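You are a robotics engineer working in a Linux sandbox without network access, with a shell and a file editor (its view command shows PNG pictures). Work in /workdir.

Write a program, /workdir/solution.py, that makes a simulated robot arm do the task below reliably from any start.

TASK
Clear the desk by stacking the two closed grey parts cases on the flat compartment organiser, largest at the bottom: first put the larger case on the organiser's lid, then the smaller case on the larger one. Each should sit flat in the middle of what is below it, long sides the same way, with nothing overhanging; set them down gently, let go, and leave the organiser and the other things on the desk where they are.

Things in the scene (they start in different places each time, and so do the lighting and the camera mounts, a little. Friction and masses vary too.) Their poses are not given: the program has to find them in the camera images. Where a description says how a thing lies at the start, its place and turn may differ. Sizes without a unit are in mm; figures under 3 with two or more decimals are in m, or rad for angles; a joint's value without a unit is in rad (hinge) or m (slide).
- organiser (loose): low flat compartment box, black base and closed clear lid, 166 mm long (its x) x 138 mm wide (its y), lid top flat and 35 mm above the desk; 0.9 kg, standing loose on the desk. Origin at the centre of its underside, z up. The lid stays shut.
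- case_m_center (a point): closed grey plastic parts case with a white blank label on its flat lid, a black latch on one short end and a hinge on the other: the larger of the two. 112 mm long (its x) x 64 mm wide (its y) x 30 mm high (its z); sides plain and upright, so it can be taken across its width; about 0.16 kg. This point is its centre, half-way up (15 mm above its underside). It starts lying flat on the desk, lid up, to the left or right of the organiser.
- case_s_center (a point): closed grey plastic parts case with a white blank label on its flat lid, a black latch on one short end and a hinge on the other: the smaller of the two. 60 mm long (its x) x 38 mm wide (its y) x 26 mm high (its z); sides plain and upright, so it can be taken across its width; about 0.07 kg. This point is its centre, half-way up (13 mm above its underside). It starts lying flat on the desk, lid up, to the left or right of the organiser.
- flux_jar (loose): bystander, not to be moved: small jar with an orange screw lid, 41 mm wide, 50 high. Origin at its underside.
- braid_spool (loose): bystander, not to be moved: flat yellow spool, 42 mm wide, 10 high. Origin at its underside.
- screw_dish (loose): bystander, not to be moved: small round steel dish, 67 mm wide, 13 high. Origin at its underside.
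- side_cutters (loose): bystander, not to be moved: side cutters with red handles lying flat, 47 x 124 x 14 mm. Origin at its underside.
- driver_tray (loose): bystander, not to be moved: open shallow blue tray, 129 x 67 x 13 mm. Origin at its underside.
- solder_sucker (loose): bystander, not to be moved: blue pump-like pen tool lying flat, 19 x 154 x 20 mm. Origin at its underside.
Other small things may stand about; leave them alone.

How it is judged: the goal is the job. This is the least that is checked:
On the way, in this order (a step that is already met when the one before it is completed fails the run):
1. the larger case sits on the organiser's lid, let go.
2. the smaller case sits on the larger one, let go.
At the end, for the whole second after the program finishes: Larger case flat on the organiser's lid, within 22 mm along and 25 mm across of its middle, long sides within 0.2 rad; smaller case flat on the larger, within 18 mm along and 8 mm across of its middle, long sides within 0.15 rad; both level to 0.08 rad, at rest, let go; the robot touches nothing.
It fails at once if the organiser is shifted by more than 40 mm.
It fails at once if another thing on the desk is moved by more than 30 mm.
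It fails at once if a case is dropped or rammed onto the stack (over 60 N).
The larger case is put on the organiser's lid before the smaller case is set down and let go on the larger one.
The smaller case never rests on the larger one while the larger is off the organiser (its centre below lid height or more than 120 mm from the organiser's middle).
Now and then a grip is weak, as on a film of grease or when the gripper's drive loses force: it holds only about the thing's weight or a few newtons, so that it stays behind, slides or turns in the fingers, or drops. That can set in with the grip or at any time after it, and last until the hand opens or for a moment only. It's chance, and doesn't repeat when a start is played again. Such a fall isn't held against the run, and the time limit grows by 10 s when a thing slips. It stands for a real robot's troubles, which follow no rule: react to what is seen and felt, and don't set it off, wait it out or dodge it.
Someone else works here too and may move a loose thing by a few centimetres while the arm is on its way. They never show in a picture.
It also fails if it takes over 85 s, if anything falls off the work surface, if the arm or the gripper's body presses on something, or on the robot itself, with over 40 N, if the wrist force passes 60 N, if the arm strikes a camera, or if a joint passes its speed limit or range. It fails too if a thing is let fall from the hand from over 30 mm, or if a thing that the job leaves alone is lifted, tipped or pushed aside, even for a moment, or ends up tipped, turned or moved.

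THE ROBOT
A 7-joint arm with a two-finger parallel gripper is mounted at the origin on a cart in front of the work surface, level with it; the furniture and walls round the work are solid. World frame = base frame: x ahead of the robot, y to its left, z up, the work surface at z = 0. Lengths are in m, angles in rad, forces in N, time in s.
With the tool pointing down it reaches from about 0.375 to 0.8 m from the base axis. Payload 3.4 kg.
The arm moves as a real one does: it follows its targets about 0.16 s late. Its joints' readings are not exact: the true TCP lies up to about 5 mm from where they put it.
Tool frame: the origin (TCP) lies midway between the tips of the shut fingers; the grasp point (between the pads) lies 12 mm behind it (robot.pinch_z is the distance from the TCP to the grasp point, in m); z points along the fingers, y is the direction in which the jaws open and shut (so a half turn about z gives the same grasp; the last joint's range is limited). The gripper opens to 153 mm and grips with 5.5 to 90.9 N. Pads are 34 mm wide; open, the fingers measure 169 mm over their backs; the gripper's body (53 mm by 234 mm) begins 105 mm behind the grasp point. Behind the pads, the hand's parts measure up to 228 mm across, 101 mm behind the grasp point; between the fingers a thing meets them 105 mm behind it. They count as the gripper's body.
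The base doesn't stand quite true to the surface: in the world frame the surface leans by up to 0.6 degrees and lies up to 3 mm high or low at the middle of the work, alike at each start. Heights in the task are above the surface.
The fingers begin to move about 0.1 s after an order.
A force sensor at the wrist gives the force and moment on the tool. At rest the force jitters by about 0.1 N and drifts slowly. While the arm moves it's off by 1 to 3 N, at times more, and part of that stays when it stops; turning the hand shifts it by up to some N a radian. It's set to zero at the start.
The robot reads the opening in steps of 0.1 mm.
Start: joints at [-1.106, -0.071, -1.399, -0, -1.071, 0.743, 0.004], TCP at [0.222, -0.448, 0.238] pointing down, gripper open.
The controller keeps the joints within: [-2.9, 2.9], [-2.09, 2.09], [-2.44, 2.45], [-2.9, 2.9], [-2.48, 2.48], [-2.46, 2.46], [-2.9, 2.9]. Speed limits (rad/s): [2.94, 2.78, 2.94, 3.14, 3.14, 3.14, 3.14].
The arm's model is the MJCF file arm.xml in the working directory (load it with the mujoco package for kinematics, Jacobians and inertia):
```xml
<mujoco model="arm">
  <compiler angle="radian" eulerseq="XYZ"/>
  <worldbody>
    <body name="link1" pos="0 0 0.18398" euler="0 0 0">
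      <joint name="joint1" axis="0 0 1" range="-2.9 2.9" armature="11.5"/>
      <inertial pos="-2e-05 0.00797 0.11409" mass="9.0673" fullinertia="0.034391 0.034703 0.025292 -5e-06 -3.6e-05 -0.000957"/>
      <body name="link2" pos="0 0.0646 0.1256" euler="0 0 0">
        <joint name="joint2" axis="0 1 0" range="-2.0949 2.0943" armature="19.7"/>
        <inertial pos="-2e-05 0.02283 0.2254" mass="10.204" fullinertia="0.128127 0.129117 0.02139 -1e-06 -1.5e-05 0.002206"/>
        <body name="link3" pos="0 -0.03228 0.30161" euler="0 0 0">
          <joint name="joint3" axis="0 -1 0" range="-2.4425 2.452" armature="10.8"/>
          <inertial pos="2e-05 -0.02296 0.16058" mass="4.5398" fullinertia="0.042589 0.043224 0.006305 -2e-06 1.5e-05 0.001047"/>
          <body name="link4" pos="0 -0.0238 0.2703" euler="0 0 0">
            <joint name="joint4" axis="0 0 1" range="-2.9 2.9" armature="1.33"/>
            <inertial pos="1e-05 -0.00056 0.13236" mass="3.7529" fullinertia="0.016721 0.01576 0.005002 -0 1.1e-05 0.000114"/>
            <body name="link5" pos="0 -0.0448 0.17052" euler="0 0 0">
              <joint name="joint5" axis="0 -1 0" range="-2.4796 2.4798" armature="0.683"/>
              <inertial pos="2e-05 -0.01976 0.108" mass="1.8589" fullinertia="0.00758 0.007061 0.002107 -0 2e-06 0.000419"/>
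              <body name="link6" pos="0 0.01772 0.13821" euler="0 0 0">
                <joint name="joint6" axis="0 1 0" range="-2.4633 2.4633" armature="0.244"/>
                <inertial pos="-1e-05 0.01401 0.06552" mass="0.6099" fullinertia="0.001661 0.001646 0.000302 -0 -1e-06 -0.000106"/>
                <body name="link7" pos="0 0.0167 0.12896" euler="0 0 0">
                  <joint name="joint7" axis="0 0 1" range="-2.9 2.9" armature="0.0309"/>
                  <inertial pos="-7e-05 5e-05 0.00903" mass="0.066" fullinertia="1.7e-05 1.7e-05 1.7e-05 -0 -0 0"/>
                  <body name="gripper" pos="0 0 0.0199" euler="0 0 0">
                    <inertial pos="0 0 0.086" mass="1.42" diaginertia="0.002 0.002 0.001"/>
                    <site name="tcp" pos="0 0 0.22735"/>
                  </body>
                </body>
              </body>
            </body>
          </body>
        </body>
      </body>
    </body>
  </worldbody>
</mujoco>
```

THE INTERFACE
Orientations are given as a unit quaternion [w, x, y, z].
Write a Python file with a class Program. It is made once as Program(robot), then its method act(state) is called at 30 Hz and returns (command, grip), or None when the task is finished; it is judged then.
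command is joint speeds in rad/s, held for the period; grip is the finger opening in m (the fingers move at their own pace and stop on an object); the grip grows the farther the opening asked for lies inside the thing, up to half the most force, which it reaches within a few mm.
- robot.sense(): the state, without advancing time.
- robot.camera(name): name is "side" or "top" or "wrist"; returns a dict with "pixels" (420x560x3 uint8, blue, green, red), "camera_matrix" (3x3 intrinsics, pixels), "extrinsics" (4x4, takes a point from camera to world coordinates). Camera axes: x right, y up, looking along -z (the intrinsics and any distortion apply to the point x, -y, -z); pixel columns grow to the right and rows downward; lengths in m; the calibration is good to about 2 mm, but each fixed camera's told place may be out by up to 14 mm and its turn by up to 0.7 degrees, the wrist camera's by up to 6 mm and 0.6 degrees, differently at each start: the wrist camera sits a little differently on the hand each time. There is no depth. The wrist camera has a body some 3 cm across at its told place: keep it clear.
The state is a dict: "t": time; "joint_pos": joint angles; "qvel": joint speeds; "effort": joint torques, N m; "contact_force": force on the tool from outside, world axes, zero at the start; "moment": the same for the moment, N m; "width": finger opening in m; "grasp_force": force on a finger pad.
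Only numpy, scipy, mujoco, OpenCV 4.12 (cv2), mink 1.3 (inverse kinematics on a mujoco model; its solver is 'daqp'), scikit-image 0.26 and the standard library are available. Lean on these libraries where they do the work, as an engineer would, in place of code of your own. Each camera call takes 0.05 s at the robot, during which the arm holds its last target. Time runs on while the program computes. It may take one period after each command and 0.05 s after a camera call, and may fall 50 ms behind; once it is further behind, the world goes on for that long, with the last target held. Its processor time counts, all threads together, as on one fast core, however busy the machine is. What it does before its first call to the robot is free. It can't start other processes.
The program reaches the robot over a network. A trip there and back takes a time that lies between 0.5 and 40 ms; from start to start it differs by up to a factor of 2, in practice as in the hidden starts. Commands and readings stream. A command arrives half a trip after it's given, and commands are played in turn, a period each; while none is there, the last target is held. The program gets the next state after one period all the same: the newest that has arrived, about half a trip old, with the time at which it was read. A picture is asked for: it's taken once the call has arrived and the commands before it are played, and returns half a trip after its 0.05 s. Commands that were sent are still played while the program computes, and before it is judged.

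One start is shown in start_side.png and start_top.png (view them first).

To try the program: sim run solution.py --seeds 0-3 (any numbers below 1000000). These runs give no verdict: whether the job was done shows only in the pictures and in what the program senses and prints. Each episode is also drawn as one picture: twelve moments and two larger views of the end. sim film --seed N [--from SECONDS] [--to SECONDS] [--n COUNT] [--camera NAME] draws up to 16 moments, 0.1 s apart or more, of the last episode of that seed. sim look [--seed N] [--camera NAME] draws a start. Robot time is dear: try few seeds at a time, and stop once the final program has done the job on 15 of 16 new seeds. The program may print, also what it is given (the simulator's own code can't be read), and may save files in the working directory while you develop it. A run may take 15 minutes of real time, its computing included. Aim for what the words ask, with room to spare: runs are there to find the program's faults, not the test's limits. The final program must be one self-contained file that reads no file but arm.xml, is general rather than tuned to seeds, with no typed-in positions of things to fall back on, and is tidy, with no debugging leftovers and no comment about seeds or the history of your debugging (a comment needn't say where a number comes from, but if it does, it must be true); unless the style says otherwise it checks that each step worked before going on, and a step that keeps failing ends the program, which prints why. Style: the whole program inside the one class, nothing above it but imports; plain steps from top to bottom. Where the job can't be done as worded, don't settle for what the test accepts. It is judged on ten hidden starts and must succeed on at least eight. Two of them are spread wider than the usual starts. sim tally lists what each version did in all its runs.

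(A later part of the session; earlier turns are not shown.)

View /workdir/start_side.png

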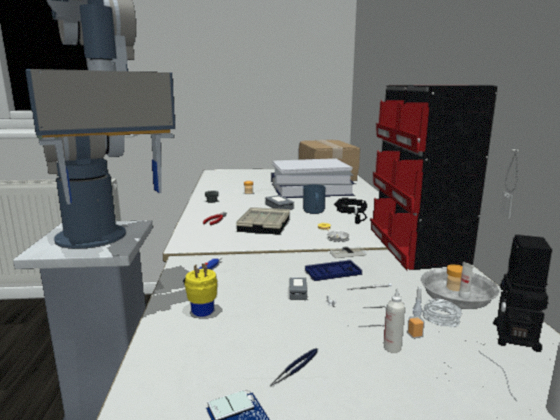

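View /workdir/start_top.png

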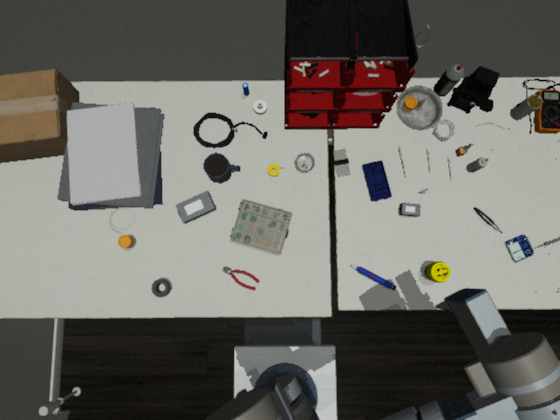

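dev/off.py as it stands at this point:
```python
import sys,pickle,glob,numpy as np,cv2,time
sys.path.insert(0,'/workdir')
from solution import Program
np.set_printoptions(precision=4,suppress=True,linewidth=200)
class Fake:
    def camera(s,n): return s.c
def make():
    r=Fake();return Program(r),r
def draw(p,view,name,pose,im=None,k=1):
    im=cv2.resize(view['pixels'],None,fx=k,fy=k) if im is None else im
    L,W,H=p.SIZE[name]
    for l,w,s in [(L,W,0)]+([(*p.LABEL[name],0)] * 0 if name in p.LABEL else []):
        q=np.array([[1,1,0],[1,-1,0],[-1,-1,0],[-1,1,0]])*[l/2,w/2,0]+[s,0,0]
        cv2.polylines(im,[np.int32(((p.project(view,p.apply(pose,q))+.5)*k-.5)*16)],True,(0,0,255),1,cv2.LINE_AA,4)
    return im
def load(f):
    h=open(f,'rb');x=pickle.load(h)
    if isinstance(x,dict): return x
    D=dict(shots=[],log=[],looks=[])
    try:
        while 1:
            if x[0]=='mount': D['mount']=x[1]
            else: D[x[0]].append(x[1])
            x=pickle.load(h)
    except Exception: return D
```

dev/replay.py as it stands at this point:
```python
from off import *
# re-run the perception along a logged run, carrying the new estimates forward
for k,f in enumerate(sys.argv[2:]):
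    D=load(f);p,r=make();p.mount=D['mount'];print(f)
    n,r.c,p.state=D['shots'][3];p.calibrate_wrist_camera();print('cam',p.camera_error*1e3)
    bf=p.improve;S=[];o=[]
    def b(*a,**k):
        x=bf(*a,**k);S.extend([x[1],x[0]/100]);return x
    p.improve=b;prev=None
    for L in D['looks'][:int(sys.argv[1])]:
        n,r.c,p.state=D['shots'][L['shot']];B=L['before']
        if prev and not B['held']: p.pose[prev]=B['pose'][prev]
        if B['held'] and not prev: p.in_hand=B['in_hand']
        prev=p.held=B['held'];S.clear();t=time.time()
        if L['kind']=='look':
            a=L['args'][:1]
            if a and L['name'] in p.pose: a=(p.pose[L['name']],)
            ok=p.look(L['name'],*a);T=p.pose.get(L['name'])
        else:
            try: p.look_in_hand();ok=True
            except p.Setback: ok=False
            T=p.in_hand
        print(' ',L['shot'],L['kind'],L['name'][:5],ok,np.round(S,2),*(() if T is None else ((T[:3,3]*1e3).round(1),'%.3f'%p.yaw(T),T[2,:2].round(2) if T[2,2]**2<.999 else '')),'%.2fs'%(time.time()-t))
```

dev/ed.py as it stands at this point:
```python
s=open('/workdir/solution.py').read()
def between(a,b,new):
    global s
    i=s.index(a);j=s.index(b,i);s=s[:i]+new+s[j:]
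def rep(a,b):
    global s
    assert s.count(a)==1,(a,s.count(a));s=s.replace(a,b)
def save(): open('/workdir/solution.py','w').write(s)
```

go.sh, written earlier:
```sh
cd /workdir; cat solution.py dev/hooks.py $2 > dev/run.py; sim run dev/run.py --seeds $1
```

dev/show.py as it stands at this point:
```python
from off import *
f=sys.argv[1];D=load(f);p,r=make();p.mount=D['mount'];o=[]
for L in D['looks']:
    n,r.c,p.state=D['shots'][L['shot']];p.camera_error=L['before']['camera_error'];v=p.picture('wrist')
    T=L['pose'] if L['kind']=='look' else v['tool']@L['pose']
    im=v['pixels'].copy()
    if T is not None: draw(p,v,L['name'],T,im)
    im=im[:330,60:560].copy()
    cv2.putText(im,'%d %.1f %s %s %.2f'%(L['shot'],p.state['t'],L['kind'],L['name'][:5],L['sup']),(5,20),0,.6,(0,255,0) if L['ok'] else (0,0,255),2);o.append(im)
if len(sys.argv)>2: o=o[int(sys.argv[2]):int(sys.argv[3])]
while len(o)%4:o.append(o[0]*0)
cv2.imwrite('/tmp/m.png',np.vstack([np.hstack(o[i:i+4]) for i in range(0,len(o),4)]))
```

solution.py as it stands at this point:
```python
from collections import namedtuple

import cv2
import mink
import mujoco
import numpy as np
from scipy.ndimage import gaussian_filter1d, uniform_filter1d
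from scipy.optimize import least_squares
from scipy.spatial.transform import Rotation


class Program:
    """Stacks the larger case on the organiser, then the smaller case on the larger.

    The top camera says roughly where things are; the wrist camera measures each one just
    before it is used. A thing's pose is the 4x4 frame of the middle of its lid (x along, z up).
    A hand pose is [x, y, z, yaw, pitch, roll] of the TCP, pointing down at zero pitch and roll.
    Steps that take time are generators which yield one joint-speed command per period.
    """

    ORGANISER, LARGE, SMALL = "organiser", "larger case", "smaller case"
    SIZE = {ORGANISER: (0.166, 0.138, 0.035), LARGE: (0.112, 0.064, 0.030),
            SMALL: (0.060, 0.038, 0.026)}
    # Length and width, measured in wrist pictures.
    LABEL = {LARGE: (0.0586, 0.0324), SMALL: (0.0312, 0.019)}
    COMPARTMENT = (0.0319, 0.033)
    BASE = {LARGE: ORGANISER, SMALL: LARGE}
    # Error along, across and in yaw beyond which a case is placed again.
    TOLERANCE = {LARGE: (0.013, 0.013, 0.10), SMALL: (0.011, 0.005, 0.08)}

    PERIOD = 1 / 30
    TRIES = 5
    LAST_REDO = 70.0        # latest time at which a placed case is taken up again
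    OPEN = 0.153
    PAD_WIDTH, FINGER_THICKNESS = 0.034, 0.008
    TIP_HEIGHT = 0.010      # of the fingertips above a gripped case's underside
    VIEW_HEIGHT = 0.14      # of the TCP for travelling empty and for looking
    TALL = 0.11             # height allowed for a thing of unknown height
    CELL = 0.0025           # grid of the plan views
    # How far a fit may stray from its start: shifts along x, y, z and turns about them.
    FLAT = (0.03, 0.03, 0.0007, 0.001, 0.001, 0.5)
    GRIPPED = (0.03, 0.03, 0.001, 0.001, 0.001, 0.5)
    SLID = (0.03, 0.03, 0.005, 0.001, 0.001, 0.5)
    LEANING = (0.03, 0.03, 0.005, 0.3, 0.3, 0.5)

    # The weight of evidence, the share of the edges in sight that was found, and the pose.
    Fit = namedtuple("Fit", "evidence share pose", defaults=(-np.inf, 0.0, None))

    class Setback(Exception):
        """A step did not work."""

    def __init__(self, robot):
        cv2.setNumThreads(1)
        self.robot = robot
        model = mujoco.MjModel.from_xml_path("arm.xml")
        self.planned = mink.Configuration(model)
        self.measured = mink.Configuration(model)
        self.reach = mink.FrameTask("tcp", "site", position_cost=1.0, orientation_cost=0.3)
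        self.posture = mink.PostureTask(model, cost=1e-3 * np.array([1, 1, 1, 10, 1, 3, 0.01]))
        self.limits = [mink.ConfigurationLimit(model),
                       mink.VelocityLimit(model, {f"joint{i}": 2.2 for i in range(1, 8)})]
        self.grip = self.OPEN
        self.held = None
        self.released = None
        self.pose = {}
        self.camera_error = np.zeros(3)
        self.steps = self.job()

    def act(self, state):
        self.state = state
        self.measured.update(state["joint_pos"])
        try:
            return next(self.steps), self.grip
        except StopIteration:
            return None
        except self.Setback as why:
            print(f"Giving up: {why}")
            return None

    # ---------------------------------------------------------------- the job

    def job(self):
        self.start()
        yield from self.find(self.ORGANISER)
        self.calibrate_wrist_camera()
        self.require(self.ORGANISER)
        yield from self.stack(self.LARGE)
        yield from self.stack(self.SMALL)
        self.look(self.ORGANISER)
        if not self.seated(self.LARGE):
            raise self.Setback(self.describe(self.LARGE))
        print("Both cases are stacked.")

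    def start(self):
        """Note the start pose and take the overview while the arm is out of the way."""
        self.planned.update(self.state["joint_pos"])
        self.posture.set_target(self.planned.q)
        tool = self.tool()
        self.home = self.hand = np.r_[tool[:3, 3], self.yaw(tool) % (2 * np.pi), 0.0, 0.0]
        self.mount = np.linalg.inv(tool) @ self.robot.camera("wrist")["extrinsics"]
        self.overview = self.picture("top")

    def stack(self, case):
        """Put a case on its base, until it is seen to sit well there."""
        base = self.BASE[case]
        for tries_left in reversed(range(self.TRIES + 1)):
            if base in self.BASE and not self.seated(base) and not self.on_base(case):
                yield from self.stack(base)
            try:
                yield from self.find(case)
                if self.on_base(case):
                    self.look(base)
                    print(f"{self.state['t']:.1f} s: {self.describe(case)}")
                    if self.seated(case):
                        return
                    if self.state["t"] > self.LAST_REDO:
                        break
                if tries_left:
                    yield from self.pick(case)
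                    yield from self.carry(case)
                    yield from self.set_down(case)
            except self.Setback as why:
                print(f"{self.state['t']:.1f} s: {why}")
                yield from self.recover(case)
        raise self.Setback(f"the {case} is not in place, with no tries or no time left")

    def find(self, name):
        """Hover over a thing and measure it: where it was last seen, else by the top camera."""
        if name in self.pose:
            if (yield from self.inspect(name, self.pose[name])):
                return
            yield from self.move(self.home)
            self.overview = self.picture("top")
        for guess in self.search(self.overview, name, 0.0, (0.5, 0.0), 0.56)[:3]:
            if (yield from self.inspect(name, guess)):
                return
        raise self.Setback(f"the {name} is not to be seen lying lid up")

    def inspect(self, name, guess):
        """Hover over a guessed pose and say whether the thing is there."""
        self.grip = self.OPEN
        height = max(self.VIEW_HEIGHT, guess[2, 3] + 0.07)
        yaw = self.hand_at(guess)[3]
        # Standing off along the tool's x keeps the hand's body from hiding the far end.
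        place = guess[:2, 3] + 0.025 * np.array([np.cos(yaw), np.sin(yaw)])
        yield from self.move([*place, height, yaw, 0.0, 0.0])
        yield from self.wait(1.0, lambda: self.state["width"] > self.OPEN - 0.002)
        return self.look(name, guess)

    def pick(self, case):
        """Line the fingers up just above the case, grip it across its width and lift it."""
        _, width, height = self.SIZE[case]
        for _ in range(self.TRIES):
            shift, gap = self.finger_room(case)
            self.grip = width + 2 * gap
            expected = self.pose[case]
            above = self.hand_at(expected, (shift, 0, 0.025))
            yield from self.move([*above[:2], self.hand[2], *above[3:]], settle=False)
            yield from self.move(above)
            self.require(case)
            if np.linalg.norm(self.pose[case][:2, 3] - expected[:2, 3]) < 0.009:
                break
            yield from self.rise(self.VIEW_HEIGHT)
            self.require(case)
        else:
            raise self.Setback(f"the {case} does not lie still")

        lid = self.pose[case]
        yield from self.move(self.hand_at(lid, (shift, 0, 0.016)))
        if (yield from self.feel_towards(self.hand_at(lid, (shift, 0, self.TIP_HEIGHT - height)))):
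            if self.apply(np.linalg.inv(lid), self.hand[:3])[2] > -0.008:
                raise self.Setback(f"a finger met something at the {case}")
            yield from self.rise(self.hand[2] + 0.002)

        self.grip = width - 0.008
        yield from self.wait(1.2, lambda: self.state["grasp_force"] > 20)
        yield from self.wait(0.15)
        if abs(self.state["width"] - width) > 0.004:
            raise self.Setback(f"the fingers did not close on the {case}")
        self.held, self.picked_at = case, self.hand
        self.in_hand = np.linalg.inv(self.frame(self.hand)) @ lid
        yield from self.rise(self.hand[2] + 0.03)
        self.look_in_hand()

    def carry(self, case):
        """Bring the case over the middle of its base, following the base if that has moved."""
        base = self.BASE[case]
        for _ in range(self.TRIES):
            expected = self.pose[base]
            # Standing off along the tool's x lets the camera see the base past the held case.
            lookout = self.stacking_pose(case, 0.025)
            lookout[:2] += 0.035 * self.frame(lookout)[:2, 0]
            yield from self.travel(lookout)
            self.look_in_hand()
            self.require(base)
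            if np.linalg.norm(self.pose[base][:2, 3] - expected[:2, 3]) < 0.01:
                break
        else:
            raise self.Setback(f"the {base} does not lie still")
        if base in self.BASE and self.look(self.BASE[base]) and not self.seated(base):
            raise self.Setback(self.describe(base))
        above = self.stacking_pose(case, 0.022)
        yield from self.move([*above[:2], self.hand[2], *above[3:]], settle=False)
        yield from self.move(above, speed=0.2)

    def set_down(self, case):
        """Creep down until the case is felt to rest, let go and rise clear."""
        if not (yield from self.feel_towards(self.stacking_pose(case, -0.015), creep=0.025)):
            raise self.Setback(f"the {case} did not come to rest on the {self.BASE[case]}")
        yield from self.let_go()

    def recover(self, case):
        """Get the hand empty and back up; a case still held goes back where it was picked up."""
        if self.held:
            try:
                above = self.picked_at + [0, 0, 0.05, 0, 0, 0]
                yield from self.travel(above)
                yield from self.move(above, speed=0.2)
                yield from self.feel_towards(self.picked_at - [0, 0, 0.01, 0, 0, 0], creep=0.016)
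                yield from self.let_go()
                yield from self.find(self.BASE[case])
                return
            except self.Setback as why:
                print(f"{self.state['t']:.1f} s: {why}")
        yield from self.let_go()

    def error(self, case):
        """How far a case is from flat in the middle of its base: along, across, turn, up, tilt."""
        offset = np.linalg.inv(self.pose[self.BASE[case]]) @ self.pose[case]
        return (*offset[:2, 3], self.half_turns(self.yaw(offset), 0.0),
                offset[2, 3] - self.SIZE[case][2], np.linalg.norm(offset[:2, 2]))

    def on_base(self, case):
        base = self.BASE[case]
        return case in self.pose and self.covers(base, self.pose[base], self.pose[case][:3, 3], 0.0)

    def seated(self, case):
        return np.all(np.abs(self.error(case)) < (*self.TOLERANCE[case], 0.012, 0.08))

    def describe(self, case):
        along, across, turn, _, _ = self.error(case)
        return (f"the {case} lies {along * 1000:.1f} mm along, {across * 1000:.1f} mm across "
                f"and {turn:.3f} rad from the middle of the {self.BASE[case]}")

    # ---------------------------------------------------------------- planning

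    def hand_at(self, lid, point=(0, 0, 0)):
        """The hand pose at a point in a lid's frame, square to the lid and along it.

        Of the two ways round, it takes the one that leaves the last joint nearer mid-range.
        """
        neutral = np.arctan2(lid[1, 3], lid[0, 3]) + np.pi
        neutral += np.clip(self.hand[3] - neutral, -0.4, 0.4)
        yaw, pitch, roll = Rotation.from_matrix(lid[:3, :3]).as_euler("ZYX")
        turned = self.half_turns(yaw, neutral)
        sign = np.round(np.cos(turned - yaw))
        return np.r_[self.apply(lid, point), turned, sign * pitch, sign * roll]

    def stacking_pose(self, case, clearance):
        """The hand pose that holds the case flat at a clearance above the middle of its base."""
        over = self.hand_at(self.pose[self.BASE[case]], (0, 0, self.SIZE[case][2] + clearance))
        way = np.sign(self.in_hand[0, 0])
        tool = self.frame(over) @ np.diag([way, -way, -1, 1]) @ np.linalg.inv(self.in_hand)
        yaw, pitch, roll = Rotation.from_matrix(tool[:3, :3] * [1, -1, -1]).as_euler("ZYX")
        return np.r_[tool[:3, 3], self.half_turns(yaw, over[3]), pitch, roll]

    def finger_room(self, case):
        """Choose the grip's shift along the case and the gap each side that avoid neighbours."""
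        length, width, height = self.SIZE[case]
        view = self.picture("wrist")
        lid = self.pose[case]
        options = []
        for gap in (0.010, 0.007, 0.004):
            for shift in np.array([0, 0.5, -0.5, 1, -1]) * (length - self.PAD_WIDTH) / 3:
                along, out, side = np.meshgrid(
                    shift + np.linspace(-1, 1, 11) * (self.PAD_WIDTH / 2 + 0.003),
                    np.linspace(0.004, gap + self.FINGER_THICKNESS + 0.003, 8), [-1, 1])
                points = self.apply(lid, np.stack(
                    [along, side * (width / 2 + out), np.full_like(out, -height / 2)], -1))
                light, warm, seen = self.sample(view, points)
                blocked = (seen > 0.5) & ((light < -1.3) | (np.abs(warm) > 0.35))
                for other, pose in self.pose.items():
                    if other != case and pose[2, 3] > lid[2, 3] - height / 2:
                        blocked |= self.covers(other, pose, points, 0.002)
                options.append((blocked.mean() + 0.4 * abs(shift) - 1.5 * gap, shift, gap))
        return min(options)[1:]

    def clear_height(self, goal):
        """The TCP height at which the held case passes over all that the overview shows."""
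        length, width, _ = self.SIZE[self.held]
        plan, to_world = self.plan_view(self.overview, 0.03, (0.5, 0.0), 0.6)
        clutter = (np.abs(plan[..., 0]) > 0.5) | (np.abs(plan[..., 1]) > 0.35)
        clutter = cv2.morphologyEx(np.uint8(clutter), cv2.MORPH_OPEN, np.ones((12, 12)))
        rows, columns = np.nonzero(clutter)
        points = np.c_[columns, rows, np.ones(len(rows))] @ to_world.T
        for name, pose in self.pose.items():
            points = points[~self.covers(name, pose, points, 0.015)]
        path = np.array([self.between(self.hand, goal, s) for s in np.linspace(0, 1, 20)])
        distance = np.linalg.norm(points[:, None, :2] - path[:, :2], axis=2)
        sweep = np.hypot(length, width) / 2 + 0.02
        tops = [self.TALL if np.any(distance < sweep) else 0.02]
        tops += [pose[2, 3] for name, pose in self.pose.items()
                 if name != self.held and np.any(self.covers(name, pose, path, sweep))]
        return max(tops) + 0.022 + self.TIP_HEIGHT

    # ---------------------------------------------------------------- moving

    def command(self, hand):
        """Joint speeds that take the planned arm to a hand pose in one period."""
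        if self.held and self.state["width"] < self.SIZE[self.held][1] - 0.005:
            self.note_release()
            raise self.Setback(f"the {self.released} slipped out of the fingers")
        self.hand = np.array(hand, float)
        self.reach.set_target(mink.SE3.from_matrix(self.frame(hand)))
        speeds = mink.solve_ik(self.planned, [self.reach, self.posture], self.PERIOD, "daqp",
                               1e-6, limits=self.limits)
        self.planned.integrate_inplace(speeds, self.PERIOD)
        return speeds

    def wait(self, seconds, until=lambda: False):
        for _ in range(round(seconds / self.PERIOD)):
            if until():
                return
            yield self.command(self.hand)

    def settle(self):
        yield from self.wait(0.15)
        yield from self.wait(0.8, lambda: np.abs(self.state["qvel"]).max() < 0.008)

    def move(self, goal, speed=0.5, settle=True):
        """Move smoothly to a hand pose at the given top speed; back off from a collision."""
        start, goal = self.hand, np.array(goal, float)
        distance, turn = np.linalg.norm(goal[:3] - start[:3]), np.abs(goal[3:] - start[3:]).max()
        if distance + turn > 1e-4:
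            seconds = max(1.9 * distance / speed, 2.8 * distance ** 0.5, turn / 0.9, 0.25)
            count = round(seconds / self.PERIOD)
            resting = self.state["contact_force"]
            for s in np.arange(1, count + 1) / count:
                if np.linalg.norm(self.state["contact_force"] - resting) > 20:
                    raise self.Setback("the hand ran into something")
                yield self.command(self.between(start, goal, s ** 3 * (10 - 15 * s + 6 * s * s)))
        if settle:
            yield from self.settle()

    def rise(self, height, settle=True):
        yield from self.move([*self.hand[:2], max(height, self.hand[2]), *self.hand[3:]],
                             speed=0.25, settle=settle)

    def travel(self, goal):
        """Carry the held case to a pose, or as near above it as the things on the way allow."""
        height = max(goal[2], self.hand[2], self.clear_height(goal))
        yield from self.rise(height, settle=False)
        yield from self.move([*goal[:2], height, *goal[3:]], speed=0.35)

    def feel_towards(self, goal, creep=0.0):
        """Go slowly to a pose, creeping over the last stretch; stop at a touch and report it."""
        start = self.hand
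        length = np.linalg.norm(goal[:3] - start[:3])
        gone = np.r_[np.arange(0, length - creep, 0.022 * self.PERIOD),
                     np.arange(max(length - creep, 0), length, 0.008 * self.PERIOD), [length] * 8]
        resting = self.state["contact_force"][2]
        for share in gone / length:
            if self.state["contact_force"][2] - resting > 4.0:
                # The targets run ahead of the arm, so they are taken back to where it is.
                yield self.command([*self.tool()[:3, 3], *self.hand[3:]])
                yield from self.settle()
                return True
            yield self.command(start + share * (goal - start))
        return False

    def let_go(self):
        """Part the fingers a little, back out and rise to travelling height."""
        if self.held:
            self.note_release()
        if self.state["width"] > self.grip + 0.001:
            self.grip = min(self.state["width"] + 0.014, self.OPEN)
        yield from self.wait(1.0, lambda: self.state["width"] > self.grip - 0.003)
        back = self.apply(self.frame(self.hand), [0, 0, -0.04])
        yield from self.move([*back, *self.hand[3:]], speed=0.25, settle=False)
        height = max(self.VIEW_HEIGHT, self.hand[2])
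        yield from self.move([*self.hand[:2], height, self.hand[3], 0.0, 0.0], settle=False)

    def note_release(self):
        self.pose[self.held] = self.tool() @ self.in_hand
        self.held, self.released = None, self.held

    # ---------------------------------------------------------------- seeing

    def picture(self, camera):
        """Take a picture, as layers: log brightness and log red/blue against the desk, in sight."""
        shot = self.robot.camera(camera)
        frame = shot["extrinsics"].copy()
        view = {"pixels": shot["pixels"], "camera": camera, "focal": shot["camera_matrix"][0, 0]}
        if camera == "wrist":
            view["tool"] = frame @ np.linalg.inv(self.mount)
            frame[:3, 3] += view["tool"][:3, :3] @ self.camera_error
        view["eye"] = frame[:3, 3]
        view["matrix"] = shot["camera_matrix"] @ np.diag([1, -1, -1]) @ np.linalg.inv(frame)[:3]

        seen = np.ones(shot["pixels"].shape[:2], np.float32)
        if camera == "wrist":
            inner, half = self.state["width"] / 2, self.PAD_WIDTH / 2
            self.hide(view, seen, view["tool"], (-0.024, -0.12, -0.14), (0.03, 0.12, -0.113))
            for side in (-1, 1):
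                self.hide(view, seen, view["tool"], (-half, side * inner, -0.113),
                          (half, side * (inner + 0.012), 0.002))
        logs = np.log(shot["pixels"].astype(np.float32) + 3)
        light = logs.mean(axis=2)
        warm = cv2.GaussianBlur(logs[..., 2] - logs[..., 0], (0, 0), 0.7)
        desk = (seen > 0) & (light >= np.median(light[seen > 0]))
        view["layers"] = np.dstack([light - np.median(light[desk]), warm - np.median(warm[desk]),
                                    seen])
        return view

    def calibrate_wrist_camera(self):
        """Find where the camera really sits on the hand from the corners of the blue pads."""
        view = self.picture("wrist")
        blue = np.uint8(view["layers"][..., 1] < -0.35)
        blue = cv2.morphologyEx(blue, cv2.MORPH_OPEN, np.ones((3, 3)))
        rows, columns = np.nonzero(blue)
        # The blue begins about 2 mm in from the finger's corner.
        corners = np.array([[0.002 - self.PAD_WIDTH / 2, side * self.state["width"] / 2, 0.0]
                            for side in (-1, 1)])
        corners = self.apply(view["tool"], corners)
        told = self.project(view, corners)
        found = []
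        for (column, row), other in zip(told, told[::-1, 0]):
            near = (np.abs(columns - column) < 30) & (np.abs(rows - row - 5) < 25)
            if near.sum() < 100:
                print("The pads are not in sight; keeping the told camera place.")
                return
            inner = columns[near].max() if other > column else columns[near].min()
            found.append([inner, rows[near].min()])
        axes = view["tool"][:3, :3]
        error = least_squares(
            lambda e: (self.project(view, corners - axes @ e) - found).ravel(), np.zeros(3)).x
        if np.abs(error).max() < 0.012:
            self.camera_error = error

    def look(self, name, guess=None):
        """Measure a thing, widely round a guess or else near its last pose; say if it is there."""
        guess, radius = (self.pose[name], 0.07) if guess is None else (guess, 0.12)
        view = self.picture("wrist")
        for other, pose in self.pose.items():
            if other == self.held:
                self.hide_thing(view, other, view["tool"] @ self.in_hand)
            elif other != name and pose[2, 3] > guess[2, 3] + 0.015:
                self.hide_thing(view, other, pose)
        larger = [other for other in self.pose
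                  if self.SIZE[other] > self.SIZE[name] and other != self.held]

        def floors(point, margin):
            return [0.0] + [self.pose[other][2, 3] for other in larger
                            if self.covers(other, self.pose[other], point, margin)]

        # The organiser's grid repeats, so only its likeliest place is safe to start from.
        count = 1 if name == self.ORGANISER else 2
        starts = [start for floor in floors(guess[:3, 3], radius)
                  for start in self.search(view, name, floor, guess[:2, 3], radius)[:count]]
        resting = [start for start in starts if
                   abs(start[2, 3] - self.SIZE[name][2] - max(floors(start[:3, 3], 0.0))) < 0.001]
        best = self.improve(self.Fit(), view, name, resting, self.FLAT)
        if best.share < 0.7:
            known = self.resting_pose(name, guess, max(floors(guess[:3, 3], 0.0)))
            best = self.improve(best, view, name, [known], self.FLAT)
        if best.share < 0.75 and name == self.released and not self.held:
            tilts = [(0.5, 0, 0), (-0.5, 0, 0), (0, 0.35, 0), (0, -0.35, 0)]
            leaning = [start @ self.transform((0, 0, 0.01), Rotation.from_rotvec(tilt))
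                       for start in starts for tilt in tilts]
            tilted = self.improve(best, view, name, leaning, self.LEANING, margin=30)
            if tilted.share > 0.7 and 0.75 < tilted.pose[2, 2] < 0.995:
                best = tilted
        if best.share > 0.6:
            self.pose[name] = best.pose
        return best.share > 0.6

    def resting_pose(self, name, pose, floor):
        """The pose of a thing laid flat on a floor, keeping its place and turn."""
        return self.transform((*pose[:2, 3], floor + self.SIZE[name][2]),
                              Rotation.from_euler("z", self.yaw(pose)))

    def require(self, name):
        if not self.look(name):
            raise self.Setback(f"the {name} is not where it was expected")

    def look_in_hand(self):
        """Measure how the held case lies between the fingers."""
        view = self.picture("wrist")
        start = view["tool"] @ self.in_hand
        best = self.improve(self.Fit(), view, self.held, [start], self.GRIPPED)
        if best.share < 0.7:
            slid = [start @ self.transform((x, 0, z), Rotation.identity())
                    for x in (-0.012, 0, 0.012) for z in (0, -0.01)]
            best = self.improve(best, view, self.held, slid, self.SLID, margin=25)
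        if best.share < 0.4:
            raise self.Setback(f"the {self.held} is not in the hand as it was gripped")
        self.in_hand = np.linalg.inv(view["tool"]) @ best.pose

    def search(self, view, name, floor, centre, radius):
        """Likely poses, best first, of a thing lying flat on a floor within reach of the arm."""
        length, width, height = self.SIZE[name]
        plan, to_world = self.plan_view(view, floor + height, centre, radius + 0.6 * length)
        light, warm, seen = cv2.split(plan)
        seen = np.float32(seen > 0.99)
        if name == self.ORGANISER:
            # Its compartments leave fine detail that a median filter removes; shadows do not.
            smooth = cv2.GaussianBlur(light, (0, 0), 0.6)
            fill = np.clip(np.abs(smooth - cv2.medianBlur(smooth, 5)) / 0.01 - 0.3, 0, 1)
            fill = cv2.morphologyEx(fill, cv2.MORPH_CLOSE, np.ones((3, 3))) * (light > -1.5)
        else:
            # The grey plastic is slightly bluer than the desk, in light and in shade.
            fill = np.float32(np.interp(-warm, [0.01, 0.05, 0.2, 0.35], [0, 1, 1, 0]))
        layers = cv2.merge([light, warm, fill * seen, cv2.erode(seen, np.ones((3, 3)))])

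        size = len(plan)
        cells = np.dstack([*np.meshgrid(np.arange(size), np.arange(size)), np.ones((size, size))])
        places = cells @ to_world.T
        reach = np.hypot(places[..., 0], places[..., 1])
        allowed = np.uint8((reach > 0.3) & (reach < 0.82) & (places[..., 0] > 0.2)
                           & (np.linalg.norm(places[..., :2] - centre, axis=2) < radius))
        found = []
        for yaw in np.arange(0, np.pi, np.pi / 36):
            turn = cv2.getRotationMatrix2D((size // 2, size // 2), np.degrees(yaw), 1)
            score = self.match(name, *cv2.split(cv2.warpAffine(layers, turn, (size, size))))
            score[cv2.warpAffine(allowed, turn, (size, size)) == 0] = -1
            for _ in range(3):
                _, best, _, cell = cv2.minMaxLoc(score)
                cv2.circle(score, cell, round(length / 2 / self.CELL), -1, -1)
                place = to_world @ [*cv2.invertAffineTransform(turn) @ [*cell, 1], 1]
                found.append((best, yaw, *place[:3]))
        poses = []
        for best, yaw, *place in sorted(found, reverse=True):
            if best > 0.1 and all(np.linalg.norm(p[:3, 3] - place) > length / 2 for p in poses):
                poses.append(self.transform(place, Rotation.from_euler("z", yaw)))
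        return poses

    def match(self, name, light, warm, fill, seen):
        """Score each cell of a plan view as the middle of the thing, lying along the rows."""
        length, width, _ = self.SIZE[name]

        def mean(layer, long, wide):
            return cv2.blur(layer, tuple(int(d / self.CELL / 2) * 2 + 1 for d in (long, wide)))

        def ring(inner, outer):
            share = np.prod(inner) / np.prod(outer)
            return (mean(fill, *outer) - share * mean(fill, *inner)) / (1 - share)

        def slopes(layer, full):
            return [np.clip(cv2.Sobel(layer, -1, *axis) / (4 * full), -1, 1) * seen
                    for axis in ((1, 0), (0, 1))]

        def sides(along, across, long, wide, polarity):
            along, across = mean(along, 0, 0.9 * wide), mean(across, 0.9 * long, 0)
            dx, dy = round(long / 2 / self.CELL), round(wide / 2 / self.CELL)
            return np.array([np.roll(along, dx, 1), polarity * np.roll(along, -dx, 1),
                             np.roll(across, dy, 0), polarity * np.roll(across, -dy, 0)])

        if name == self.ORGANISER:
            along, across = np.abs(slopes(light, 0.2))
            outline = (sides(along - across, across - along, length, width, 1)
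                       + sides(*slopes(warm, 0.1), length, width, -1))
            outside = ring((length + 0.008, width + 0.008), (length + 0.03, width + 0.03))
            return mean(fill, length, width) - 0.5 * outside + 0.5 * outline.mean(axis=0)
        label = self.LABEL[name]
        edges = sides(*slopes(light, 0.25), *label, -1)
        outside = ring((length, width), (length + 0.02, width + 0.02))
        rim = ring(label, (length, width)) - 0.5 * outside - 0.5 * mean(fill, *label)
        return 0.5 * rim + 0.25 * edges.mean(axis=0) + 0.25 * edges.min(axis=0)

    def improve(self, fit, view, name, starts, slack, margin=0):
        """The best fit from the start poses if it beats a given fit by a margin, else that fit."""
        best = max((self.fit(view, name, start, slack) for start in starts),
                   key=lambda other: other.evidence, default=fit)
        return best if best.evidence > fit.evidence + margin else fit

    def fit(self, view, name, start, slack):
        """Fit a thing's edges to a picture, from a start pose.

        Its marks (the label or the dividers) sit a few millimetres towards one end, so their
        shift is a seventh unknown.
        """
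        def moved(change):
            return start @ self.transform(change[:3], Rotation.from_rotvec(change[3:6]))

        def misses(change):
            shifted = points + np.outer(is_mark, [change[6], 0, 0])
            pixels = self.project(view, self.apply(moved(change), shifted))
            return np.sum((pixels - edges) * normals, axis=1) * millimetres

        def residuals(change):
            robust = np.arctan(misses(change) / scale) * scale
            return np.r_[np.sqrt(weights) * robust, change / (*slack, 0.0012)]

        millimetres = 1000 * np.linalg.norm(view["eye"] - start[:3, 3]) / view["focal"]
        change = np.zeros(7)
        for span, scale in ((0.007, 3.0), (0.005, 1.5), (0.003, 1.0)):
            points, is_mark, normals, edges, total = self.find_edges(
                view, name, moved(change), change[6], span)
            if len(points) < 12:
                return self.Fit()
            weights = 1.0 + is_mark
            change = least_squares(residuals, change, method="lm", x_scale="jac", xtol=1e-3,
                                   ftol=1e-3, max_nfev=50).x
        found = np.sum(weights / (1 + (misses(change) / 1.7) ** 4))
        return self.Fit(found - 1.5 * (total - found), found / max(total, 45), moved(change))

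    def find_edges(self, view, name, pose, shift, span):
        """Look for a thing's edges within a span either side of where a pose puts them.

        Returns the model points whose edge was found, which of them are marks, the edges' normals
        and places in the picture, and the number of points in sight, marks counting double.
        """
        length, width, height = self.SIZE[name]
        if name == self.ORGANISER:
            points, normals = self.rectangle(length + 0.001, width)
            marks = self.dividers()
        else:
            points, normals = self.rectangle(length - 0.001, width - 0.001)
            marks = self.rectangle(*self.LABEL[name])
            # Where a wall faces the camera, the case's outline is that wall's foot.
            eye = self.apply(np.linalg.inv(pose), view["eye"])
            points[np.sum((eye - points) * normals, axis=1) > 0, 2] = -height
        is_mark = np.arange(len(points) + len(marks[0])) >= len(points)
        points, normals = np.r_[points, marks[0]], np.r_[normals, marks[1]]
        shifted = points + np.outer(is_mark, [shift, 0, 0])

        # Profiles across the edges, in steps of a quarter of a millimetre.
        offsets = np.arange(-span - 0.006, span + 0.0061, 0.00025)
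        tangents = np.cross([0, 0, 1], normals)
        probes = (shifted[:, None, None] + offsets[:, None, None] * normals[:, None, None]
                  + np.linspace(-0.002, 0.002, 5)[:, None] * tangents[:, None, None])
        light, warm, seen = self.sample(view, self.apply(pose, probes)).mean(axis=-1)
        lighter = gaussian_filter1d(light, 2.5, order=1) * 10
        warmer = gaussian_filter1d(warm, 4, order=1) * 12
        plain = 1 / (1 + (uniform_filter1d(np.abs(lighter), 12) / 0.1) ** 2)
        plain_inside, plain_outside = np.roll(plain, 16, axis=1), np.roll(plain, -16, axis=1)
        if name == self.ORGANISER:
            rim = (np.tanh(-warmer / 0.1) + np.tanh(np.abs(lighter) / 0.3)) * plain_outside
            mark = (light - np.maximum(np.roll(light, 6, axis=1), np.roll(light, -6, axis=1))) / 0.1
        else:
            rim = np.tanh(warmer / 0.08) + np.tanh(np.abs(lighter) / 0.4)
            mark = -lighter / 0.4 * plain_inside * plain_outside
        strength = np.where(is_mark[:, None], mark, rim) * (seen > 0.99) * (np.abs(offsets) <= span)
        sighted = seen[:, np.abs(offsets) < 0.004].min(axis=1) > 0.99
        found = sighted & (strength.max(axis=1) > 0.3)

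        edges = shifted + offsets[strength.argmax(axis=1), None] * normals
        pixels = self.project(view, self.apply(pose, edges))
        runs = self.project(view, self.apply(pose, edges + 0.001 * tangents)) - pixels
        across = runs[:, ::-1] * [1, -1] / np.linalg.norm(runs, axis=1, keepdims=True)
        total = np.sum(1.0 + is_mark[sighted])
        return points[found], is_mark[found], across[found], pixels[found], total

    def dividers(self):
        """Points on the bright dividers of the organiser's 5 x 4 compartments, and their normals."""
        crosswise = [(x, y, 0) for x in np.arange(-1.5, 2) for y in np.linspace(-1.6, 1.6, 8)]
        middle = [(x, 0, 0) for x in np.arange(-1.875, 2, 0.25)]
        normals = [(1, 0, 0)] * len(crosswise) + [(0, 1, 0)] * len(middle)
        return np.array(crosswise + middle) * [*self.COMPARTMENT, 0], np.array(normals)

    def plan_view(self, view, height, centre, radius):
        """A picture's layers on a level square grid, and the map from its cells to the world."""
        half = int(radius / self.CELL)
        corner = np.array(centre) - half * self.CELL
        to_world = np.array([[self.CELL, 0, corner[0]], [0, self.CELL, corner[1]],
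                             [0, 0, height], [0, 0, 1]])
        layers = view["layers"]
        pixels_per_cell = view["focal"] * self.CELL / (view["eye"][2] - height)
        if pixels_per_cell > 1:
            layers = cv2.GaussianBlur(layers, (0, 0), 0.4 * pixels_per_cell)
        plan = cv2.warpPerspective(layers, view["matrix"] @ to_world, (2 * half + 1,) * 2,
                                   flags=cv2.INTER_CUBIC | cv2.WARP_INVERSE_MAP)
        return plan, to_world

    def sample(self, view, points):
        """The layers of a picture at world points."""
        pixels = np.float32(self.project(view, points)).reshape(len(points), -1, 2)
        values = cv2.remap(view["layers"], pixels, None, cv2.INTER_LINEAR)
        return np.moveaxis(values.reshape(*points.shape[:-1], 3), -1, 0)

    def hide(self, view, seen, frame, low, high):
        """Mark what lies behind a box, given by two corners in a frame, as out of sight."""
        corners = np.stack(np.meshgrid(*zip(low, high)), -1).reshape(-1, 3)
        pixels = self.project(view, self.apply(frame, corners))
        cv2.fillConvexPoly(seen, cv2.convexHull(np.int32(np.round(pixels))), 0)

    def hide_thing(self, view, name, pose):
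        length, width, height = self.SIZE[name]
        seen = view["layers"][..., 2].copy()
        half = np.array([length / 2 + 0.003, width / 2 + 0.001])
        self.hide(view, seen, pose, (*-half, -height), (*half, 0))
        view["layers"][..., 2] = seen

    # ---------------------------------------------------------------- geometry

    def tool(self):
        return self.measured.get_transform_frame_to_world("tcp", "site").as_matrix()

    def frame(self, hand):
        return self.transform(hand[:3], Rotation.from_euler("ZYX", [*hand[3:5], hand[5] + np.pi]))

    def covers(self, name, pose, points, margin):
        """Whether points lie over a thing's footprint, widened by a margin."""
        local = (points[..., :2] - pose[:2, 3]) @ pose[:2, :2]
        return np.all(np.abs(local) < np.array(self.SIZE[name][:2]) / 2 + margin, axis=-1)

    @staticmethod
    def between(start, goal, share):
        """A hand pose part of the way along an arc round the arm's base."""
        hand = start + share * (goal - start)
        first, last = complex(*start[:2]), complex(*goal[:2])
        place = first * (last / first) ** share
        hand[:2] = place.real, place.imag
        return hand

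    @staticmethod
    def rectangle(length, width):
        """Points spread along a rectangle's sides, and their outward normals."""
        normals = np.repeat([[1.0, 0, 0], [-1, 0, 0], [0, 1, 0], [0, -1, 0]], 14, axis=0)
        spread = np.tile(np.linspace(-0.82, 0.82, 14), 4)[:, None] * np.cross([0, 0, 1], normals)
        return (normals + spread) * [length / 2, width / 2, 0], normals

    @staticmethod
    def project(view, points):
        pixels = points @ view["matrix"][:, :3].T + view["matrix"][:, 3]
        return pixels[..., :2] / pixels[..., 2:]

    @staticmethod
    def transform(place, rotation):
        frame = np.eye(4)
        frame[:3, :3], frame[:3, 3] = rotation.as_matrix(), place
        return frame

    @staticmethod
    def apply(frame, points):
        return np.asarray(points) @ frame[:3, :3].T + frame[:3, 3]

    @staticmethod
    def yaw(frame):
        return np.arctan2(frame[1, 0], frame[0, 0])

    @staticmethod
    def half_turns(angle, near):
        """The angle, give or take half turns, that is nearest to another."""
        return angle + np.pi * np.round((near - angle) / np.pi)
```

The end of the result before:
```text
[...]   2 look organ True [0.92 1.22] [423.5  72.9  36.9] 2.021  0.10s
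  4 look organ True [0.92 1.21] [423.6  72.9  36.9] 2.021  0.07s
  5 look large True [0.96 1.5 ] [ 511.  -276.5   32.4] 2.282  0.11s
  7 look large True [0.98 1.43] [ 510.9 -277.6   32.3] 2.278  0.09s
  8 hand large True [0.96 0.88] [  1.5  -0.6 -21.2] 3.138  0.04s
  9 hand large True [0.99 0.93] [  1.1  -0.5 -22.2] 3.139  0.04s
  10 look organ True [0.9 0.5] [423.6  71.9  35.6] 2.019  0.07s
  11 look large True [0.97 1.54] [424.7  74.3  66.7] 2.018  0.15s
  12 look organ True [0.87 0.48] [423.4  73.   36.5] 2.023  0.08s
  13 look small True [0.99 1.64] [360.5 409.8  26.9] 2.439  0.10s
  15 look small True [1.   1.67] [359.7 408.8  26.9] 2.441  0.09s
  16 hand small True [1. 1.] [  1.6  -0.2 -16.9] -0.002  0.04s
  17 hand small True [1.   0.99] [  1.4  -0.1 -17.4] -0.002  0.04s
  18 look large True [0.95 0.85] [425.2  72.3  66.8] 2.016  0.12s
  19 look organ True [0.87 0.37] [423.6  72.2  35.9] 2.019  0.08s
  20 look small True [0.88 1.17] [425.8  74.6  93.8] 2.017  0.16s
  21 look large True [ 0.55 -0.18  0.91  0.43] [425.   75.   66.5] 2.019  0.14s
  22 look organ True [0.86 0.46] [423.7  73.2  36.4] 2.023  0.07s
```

```bash
cd /workdir; cat > dev/one.py <<'E'
from off import *
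D=load(sys.argv[1]);p,r=make();p.mount=D['mount']
L=[L for L in D['looks'] if L['shot']==int(sys.argv[2])][0]
n,r.c,p.state=D['shots'][L['shot']];B=L['before'];p.pose=dict(B['pose']);p.held=B['held'];p.in_hand=B['in_hand'];p.camera_error=B['camera_error'];o=[]
fe=p.find_edges
def g(v,name,T,sh,span):
    x=fe(v,name,T,sh,span);k=3;im=cv2.resize(v['pixels'],None,fx=k,fy=k,interpolation=cv2.INTER_CUBIC);draw(p,v,name,T,im,k)
    for b in x[3]: cv2.circle(im,tuple(np.int32((b+.5)*k)),2,(0,255,0),-1)
    c=p.project(v,T[:3,3])*k;im=cv2.getRectSubPix(im,(500,560),(float(c[0]),float(c[1])));cv2.putText(im,'%.1f %s'%(sh*1e3,(T[:3,3]*1e3).round()),(5,20),0,.7,(255,0,0),2);o.append(im);return x
p.find_edges=g
if L['kind']=='look': p.look(L['name'],*L['args'][:1])
else: p.look_in_hand()
o=o[:9]
while len(o)%3:o.append(o[0]*0)
cv2.imwrite('/tmp/m.png',np.vstack([np.hstack(o[i:i+3]) for i in range(0,len(o),3)]))
E
python dev/one.py data/r1799219757195054040.pkl 11
```

View /tmp/m.png

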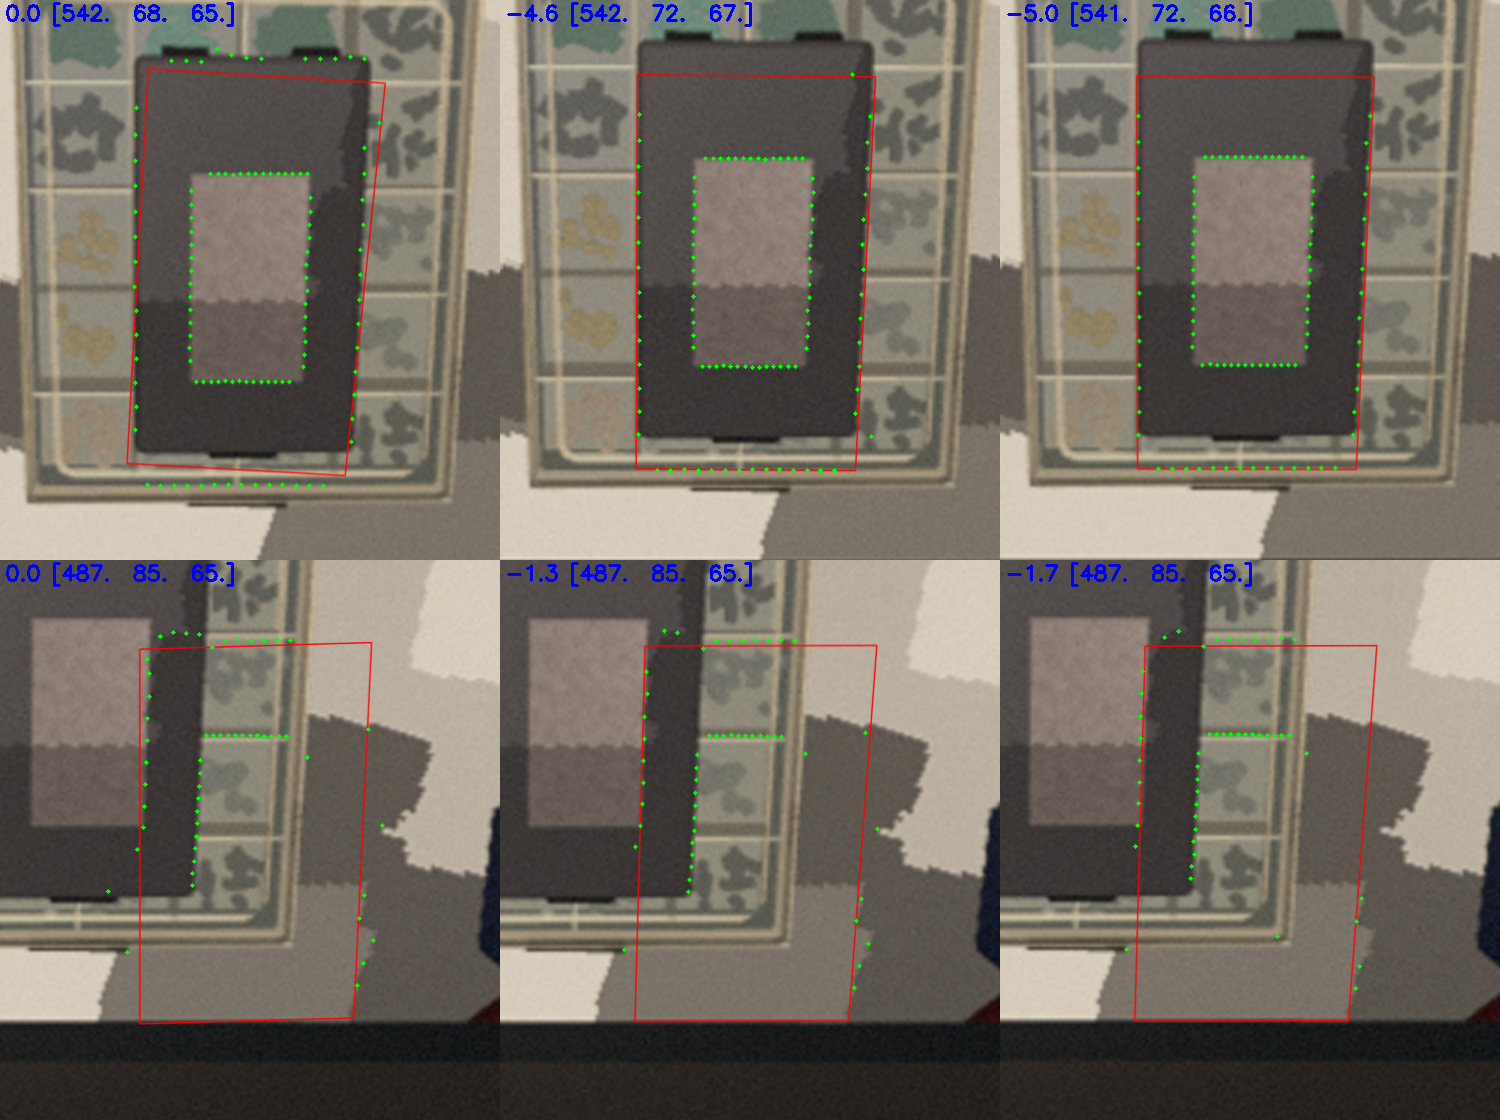

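```bash
cd /workdir; python dev/replay.py 40 data/r1799219757* data/r17992195* > /tmp/before; python - <<'E'
import sys; sys.path.insert(0,'dev')
from ed import *
rep("            rim = np.tanh(warmer / 0.08) + np.tanh(np.abs(lighter) / 0.4)\n","""            rim = np.tanh(warmer / 0.08) + np.tanh(np.abs(lighter) / 0.4)
            rim *= np.where(points[:, 2:] < 0, 1.0, 0.25 + 0.75 * plain_inside)
""")
save()
E
python dev/replay.py 40 data/r1799219757* data/r17992195* > /tmp/after; python - <<'E'
import re,numpy as np
for a,b in zip(open('/tmp/before'),open('/tmp/after')):
    A,B=[[np.array(x.split(),float) for x in re.findall(r'\[(.*?)\]',l)] for l in (a,b)]
    if len(A)>1 and len(B)>1 and (abs(A[1]-B[1]).max()>1 or abs(A[0][-2]-B[0][-2])>.06): print(a,b,sep='')
E
```

```bash
cd /workdir; bash dev/go.sh 200-203
```

```text
  11 look large True [0.92 1.33] [541.4  72.4  66. ] 1.887  0.14s
  11 look large True [0.98 1.58] [544.2  63.6  65.7] 1.887  0.13s

  7 look large True [0.83 0.87] [656.2 252.   30.7] 2.513  0.09s
  7 look large True [0.81 0.8 ] [659.8 249.5  30.9] 2.516  0.08s

  11 look large True [0.9  1.24] [604.7  39.7  67.2] 0.131  0.16s
  11 look large True [0.98 1.58] [606.6  40.   67.4] 0.130  0.14s

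  21 look large True [0.9  0.79] [606.2  40.1  67.4] 0.127  0.12s
  21 look large True [0.99 1.02] [606.9  40.1  67.4] 0.127  0.11s

  23 look small True [0.89 1.21] [600.8  40.2  94.4] 0.131  0.17s
  23 look small True [0.91 1.28] [601.9  40.3  94. ] 0.127  0.14s

  24 look large True [0.75 0.21] [606.8  40.6  67.1] 0.128  0.12s
  24 look large True [0.94 0.47] [607.1  40.3  67.3] 0.127  0.11s

  32 look large False [ 0.48 -0.25  0.48 -0.25] [606.9  40.6  67. ] 0.136  0.15s
  32 look large True [0.76 0.28] [607.4  40.1  66.5] 0.124  0.11s

  11 look large True [0.91 1.31] [444.9  21.   67.1] 0.505  0.16s
  11 look large True [0.95 1.48] [446.   21.6  67.3] 0.505  0.13s

  11 look large True [0.9  1.26] [476.8  85.6  66.2] 1.941  0.16s
  11 look large True [0.97 1.57] [477.5  83.3  65.7] 1.944  0.15s

  18 look large True [0.91 0.71] [476.7  85.   65.2] 1.936  0.12s
  18 look large True [0.96 0.82] [477.4  83.3  65.1] 1.935  0.13s

  21 look large True [ 0.55 -0.18  0.91  0.43] [425.   75.   66.5] 2.019  0.14s
  21 look large True [ 0.55 -0.19  0.98  0.53] [425.   74.7  66.2] 2.018  0.14s
```

```text
seed 200: ran (38.05 s, 1.78 s of it while the program computed)
  peaks (forces smoothed over 0.04 s; joint_speed as a share of its limit): {'wrist_N': 12.46, 'joint_speed': 0.32}
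  printed:
    data/r1799219972983045998.pkl
    cam [ 2.  -1.2 -3.8]
      high carry
      touch 17.0 s, 3.4 mm vs expected
    19.3 s: the larger case lies -1.5 mm along, -2.0 mm across and -0.004 rad from the middle of the organiser
      touch 34.3 s, -1.3 mm vs expected
    36.5 s: the smaller case lies -0.3 mm along, -1.3 mm across and -0.001 rad from the middle of the larger case
    Both cases are stacked.
seed 201: ran (37.28 s, 1.82 s of it while the program computed)
  peaks (forces smoothed over 0.04 s; joint_speed as a share of its limit): {'wrist_N': 12.29, 'joint_speed': 0.39}
  printed:
    data/r1799219973060983804.pkl
    cam [-0.2  0.1 -3.4]
      touch 16.2 s, 1.3 mm vs expected
    18.5 s: the larger case lies -1.7 mm along, -0.0 mm across and -0.000 rad from the middle of the organiser
      touch 33.5 s, -0.8 mm vs expected
    35.7 s: the smaller case lies 2.4 mm along, -0.3 mm across and -0.005 rad from the middle of the larger case
    Both cases are stacked.
seed 202: ran (37.21 s, 1.86 s of it while the program computed)
  peaks (forces smoothed over 0.04 s; joint_speed as a share of its limit): {'wrist_N': 13.72, 'joint_speed': 0.44}
  printed:
    data/r1799219973032142696.pkl
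    cam [-3.3 -1.8 -2.7]
      high carry
      touch 18.6 s, 1.2 mm vs expected
    20.8 s: the larger case lies -1.3 mm along, -0.9 mm across and 0.004 rad from the middle of the organiser
      touch 33.5 s, 3.5 mm vs expected
    35.6 s: the smaller case lies 0.7 mm along, -0.0 mm across and -0.010 rad from the middle of the larger case
    Both cases are stacked.
seed 203: ran (79.85 s, 3.23 s of it while the program computed)
  peaks (forces smoothed over 0.04 s; joint_speed as a share of its limit): {'wrist_N': 13.21, 'joint_speed': 0.45}; upsets: ['case_m was moved 23 mm at 4.4 s']
  printed:
    data/r1799219973070239103.pkl
    cam [-0.5  1.1 -7.1]
      14.1 look organiser True [0.64 0.65] [496.8 -81.4  35.8] 1.571 [0. 0.]
      touch 16.9 s, 4.0 mm vs expected
      19.1 look organiser True [0.66 0.66] [497.4 -67.2  35.7] 1.574 [0. 0.]
    19.1 s: the larger case lies -15.2 mm along, -0.6 mm across and -0.003 rad from the middle of the organiser
      room larger case [-0.026  0.01 ]
      high carry
      26.7 look organiser True [0.44 0.68] [497.4 -67.2  35.4] 1.564 [-0.  0.]
      touch 30.3 s, 2.1 mm vs expected
    32.7 s: the larger case lies -26.4 mm along, -1.9 mm across and -0.004 rad from the middle of the organiser
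      room larger case [-0.013  0.01 ]
      40.4 look organiser False [0.56 0.56] [497.1 -80.4  35.7] 1.568 [-0.  0.]
    40.4 s: the organiser is not where it was expected
      touch 45.0 s, -5.0 mm vs expected
      47.2 look organiser True [0.64 0.7 ] [497.1 -84.3  36.5] 1.568 [0. 0.]
    47.9 s: the larger case lies -26.5 mm along, -2.0 mm across and -0.003 rad from the middle of the organiser
      room larger case [-0.013  0.01 ]
      55.7 look organiser False [0.44 0.44] [497.1 -80.4  35.6] 1.569 [-0.  0.]
    55.7 s: the organiser is not where it was expected
      touch 60.3 s, -4.9 mm vs expected
      62.5 look organiser True [0.66 0.7 ] [497.2 -84.4  36.5] 1.569 [0. 0.]
    63.1 s: the larger case lies -26.3 mm along, -2.2 mm across and -0.003 rad from the middle of the organiser
      room larger case [-0.013  0.01 ]
      70.8 look organiser False [0.56 0.56] [497.  -80.3  35.8] 1.571 [-0.  0.]
    70.8 s: the organiser is not where it was expected
      touch 75.5 s, -5.0 mm vs expected
      77.7 look organiser True [0.69 0.7 ] [497.2 -84.3  36.4] 1.569 [0. 0.]
    78.3 s: the larger case lies -26.4 mm along, -2.4 mm across and -0.003 rad from the middle of the organiser
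    Giving up: the larger case is not in place, with no tries or no time left
seed 200 drawn, picture: /workdir/pics/film_20_200.png
seed 201 drawn, picture: /workdir/pics/film_20_201.png
seed 202 drawn, picture: /workdir/pics/film_20_202.png
seed 203 drawn, picture: /workdir/pics/film_20_203.png
4 run
```

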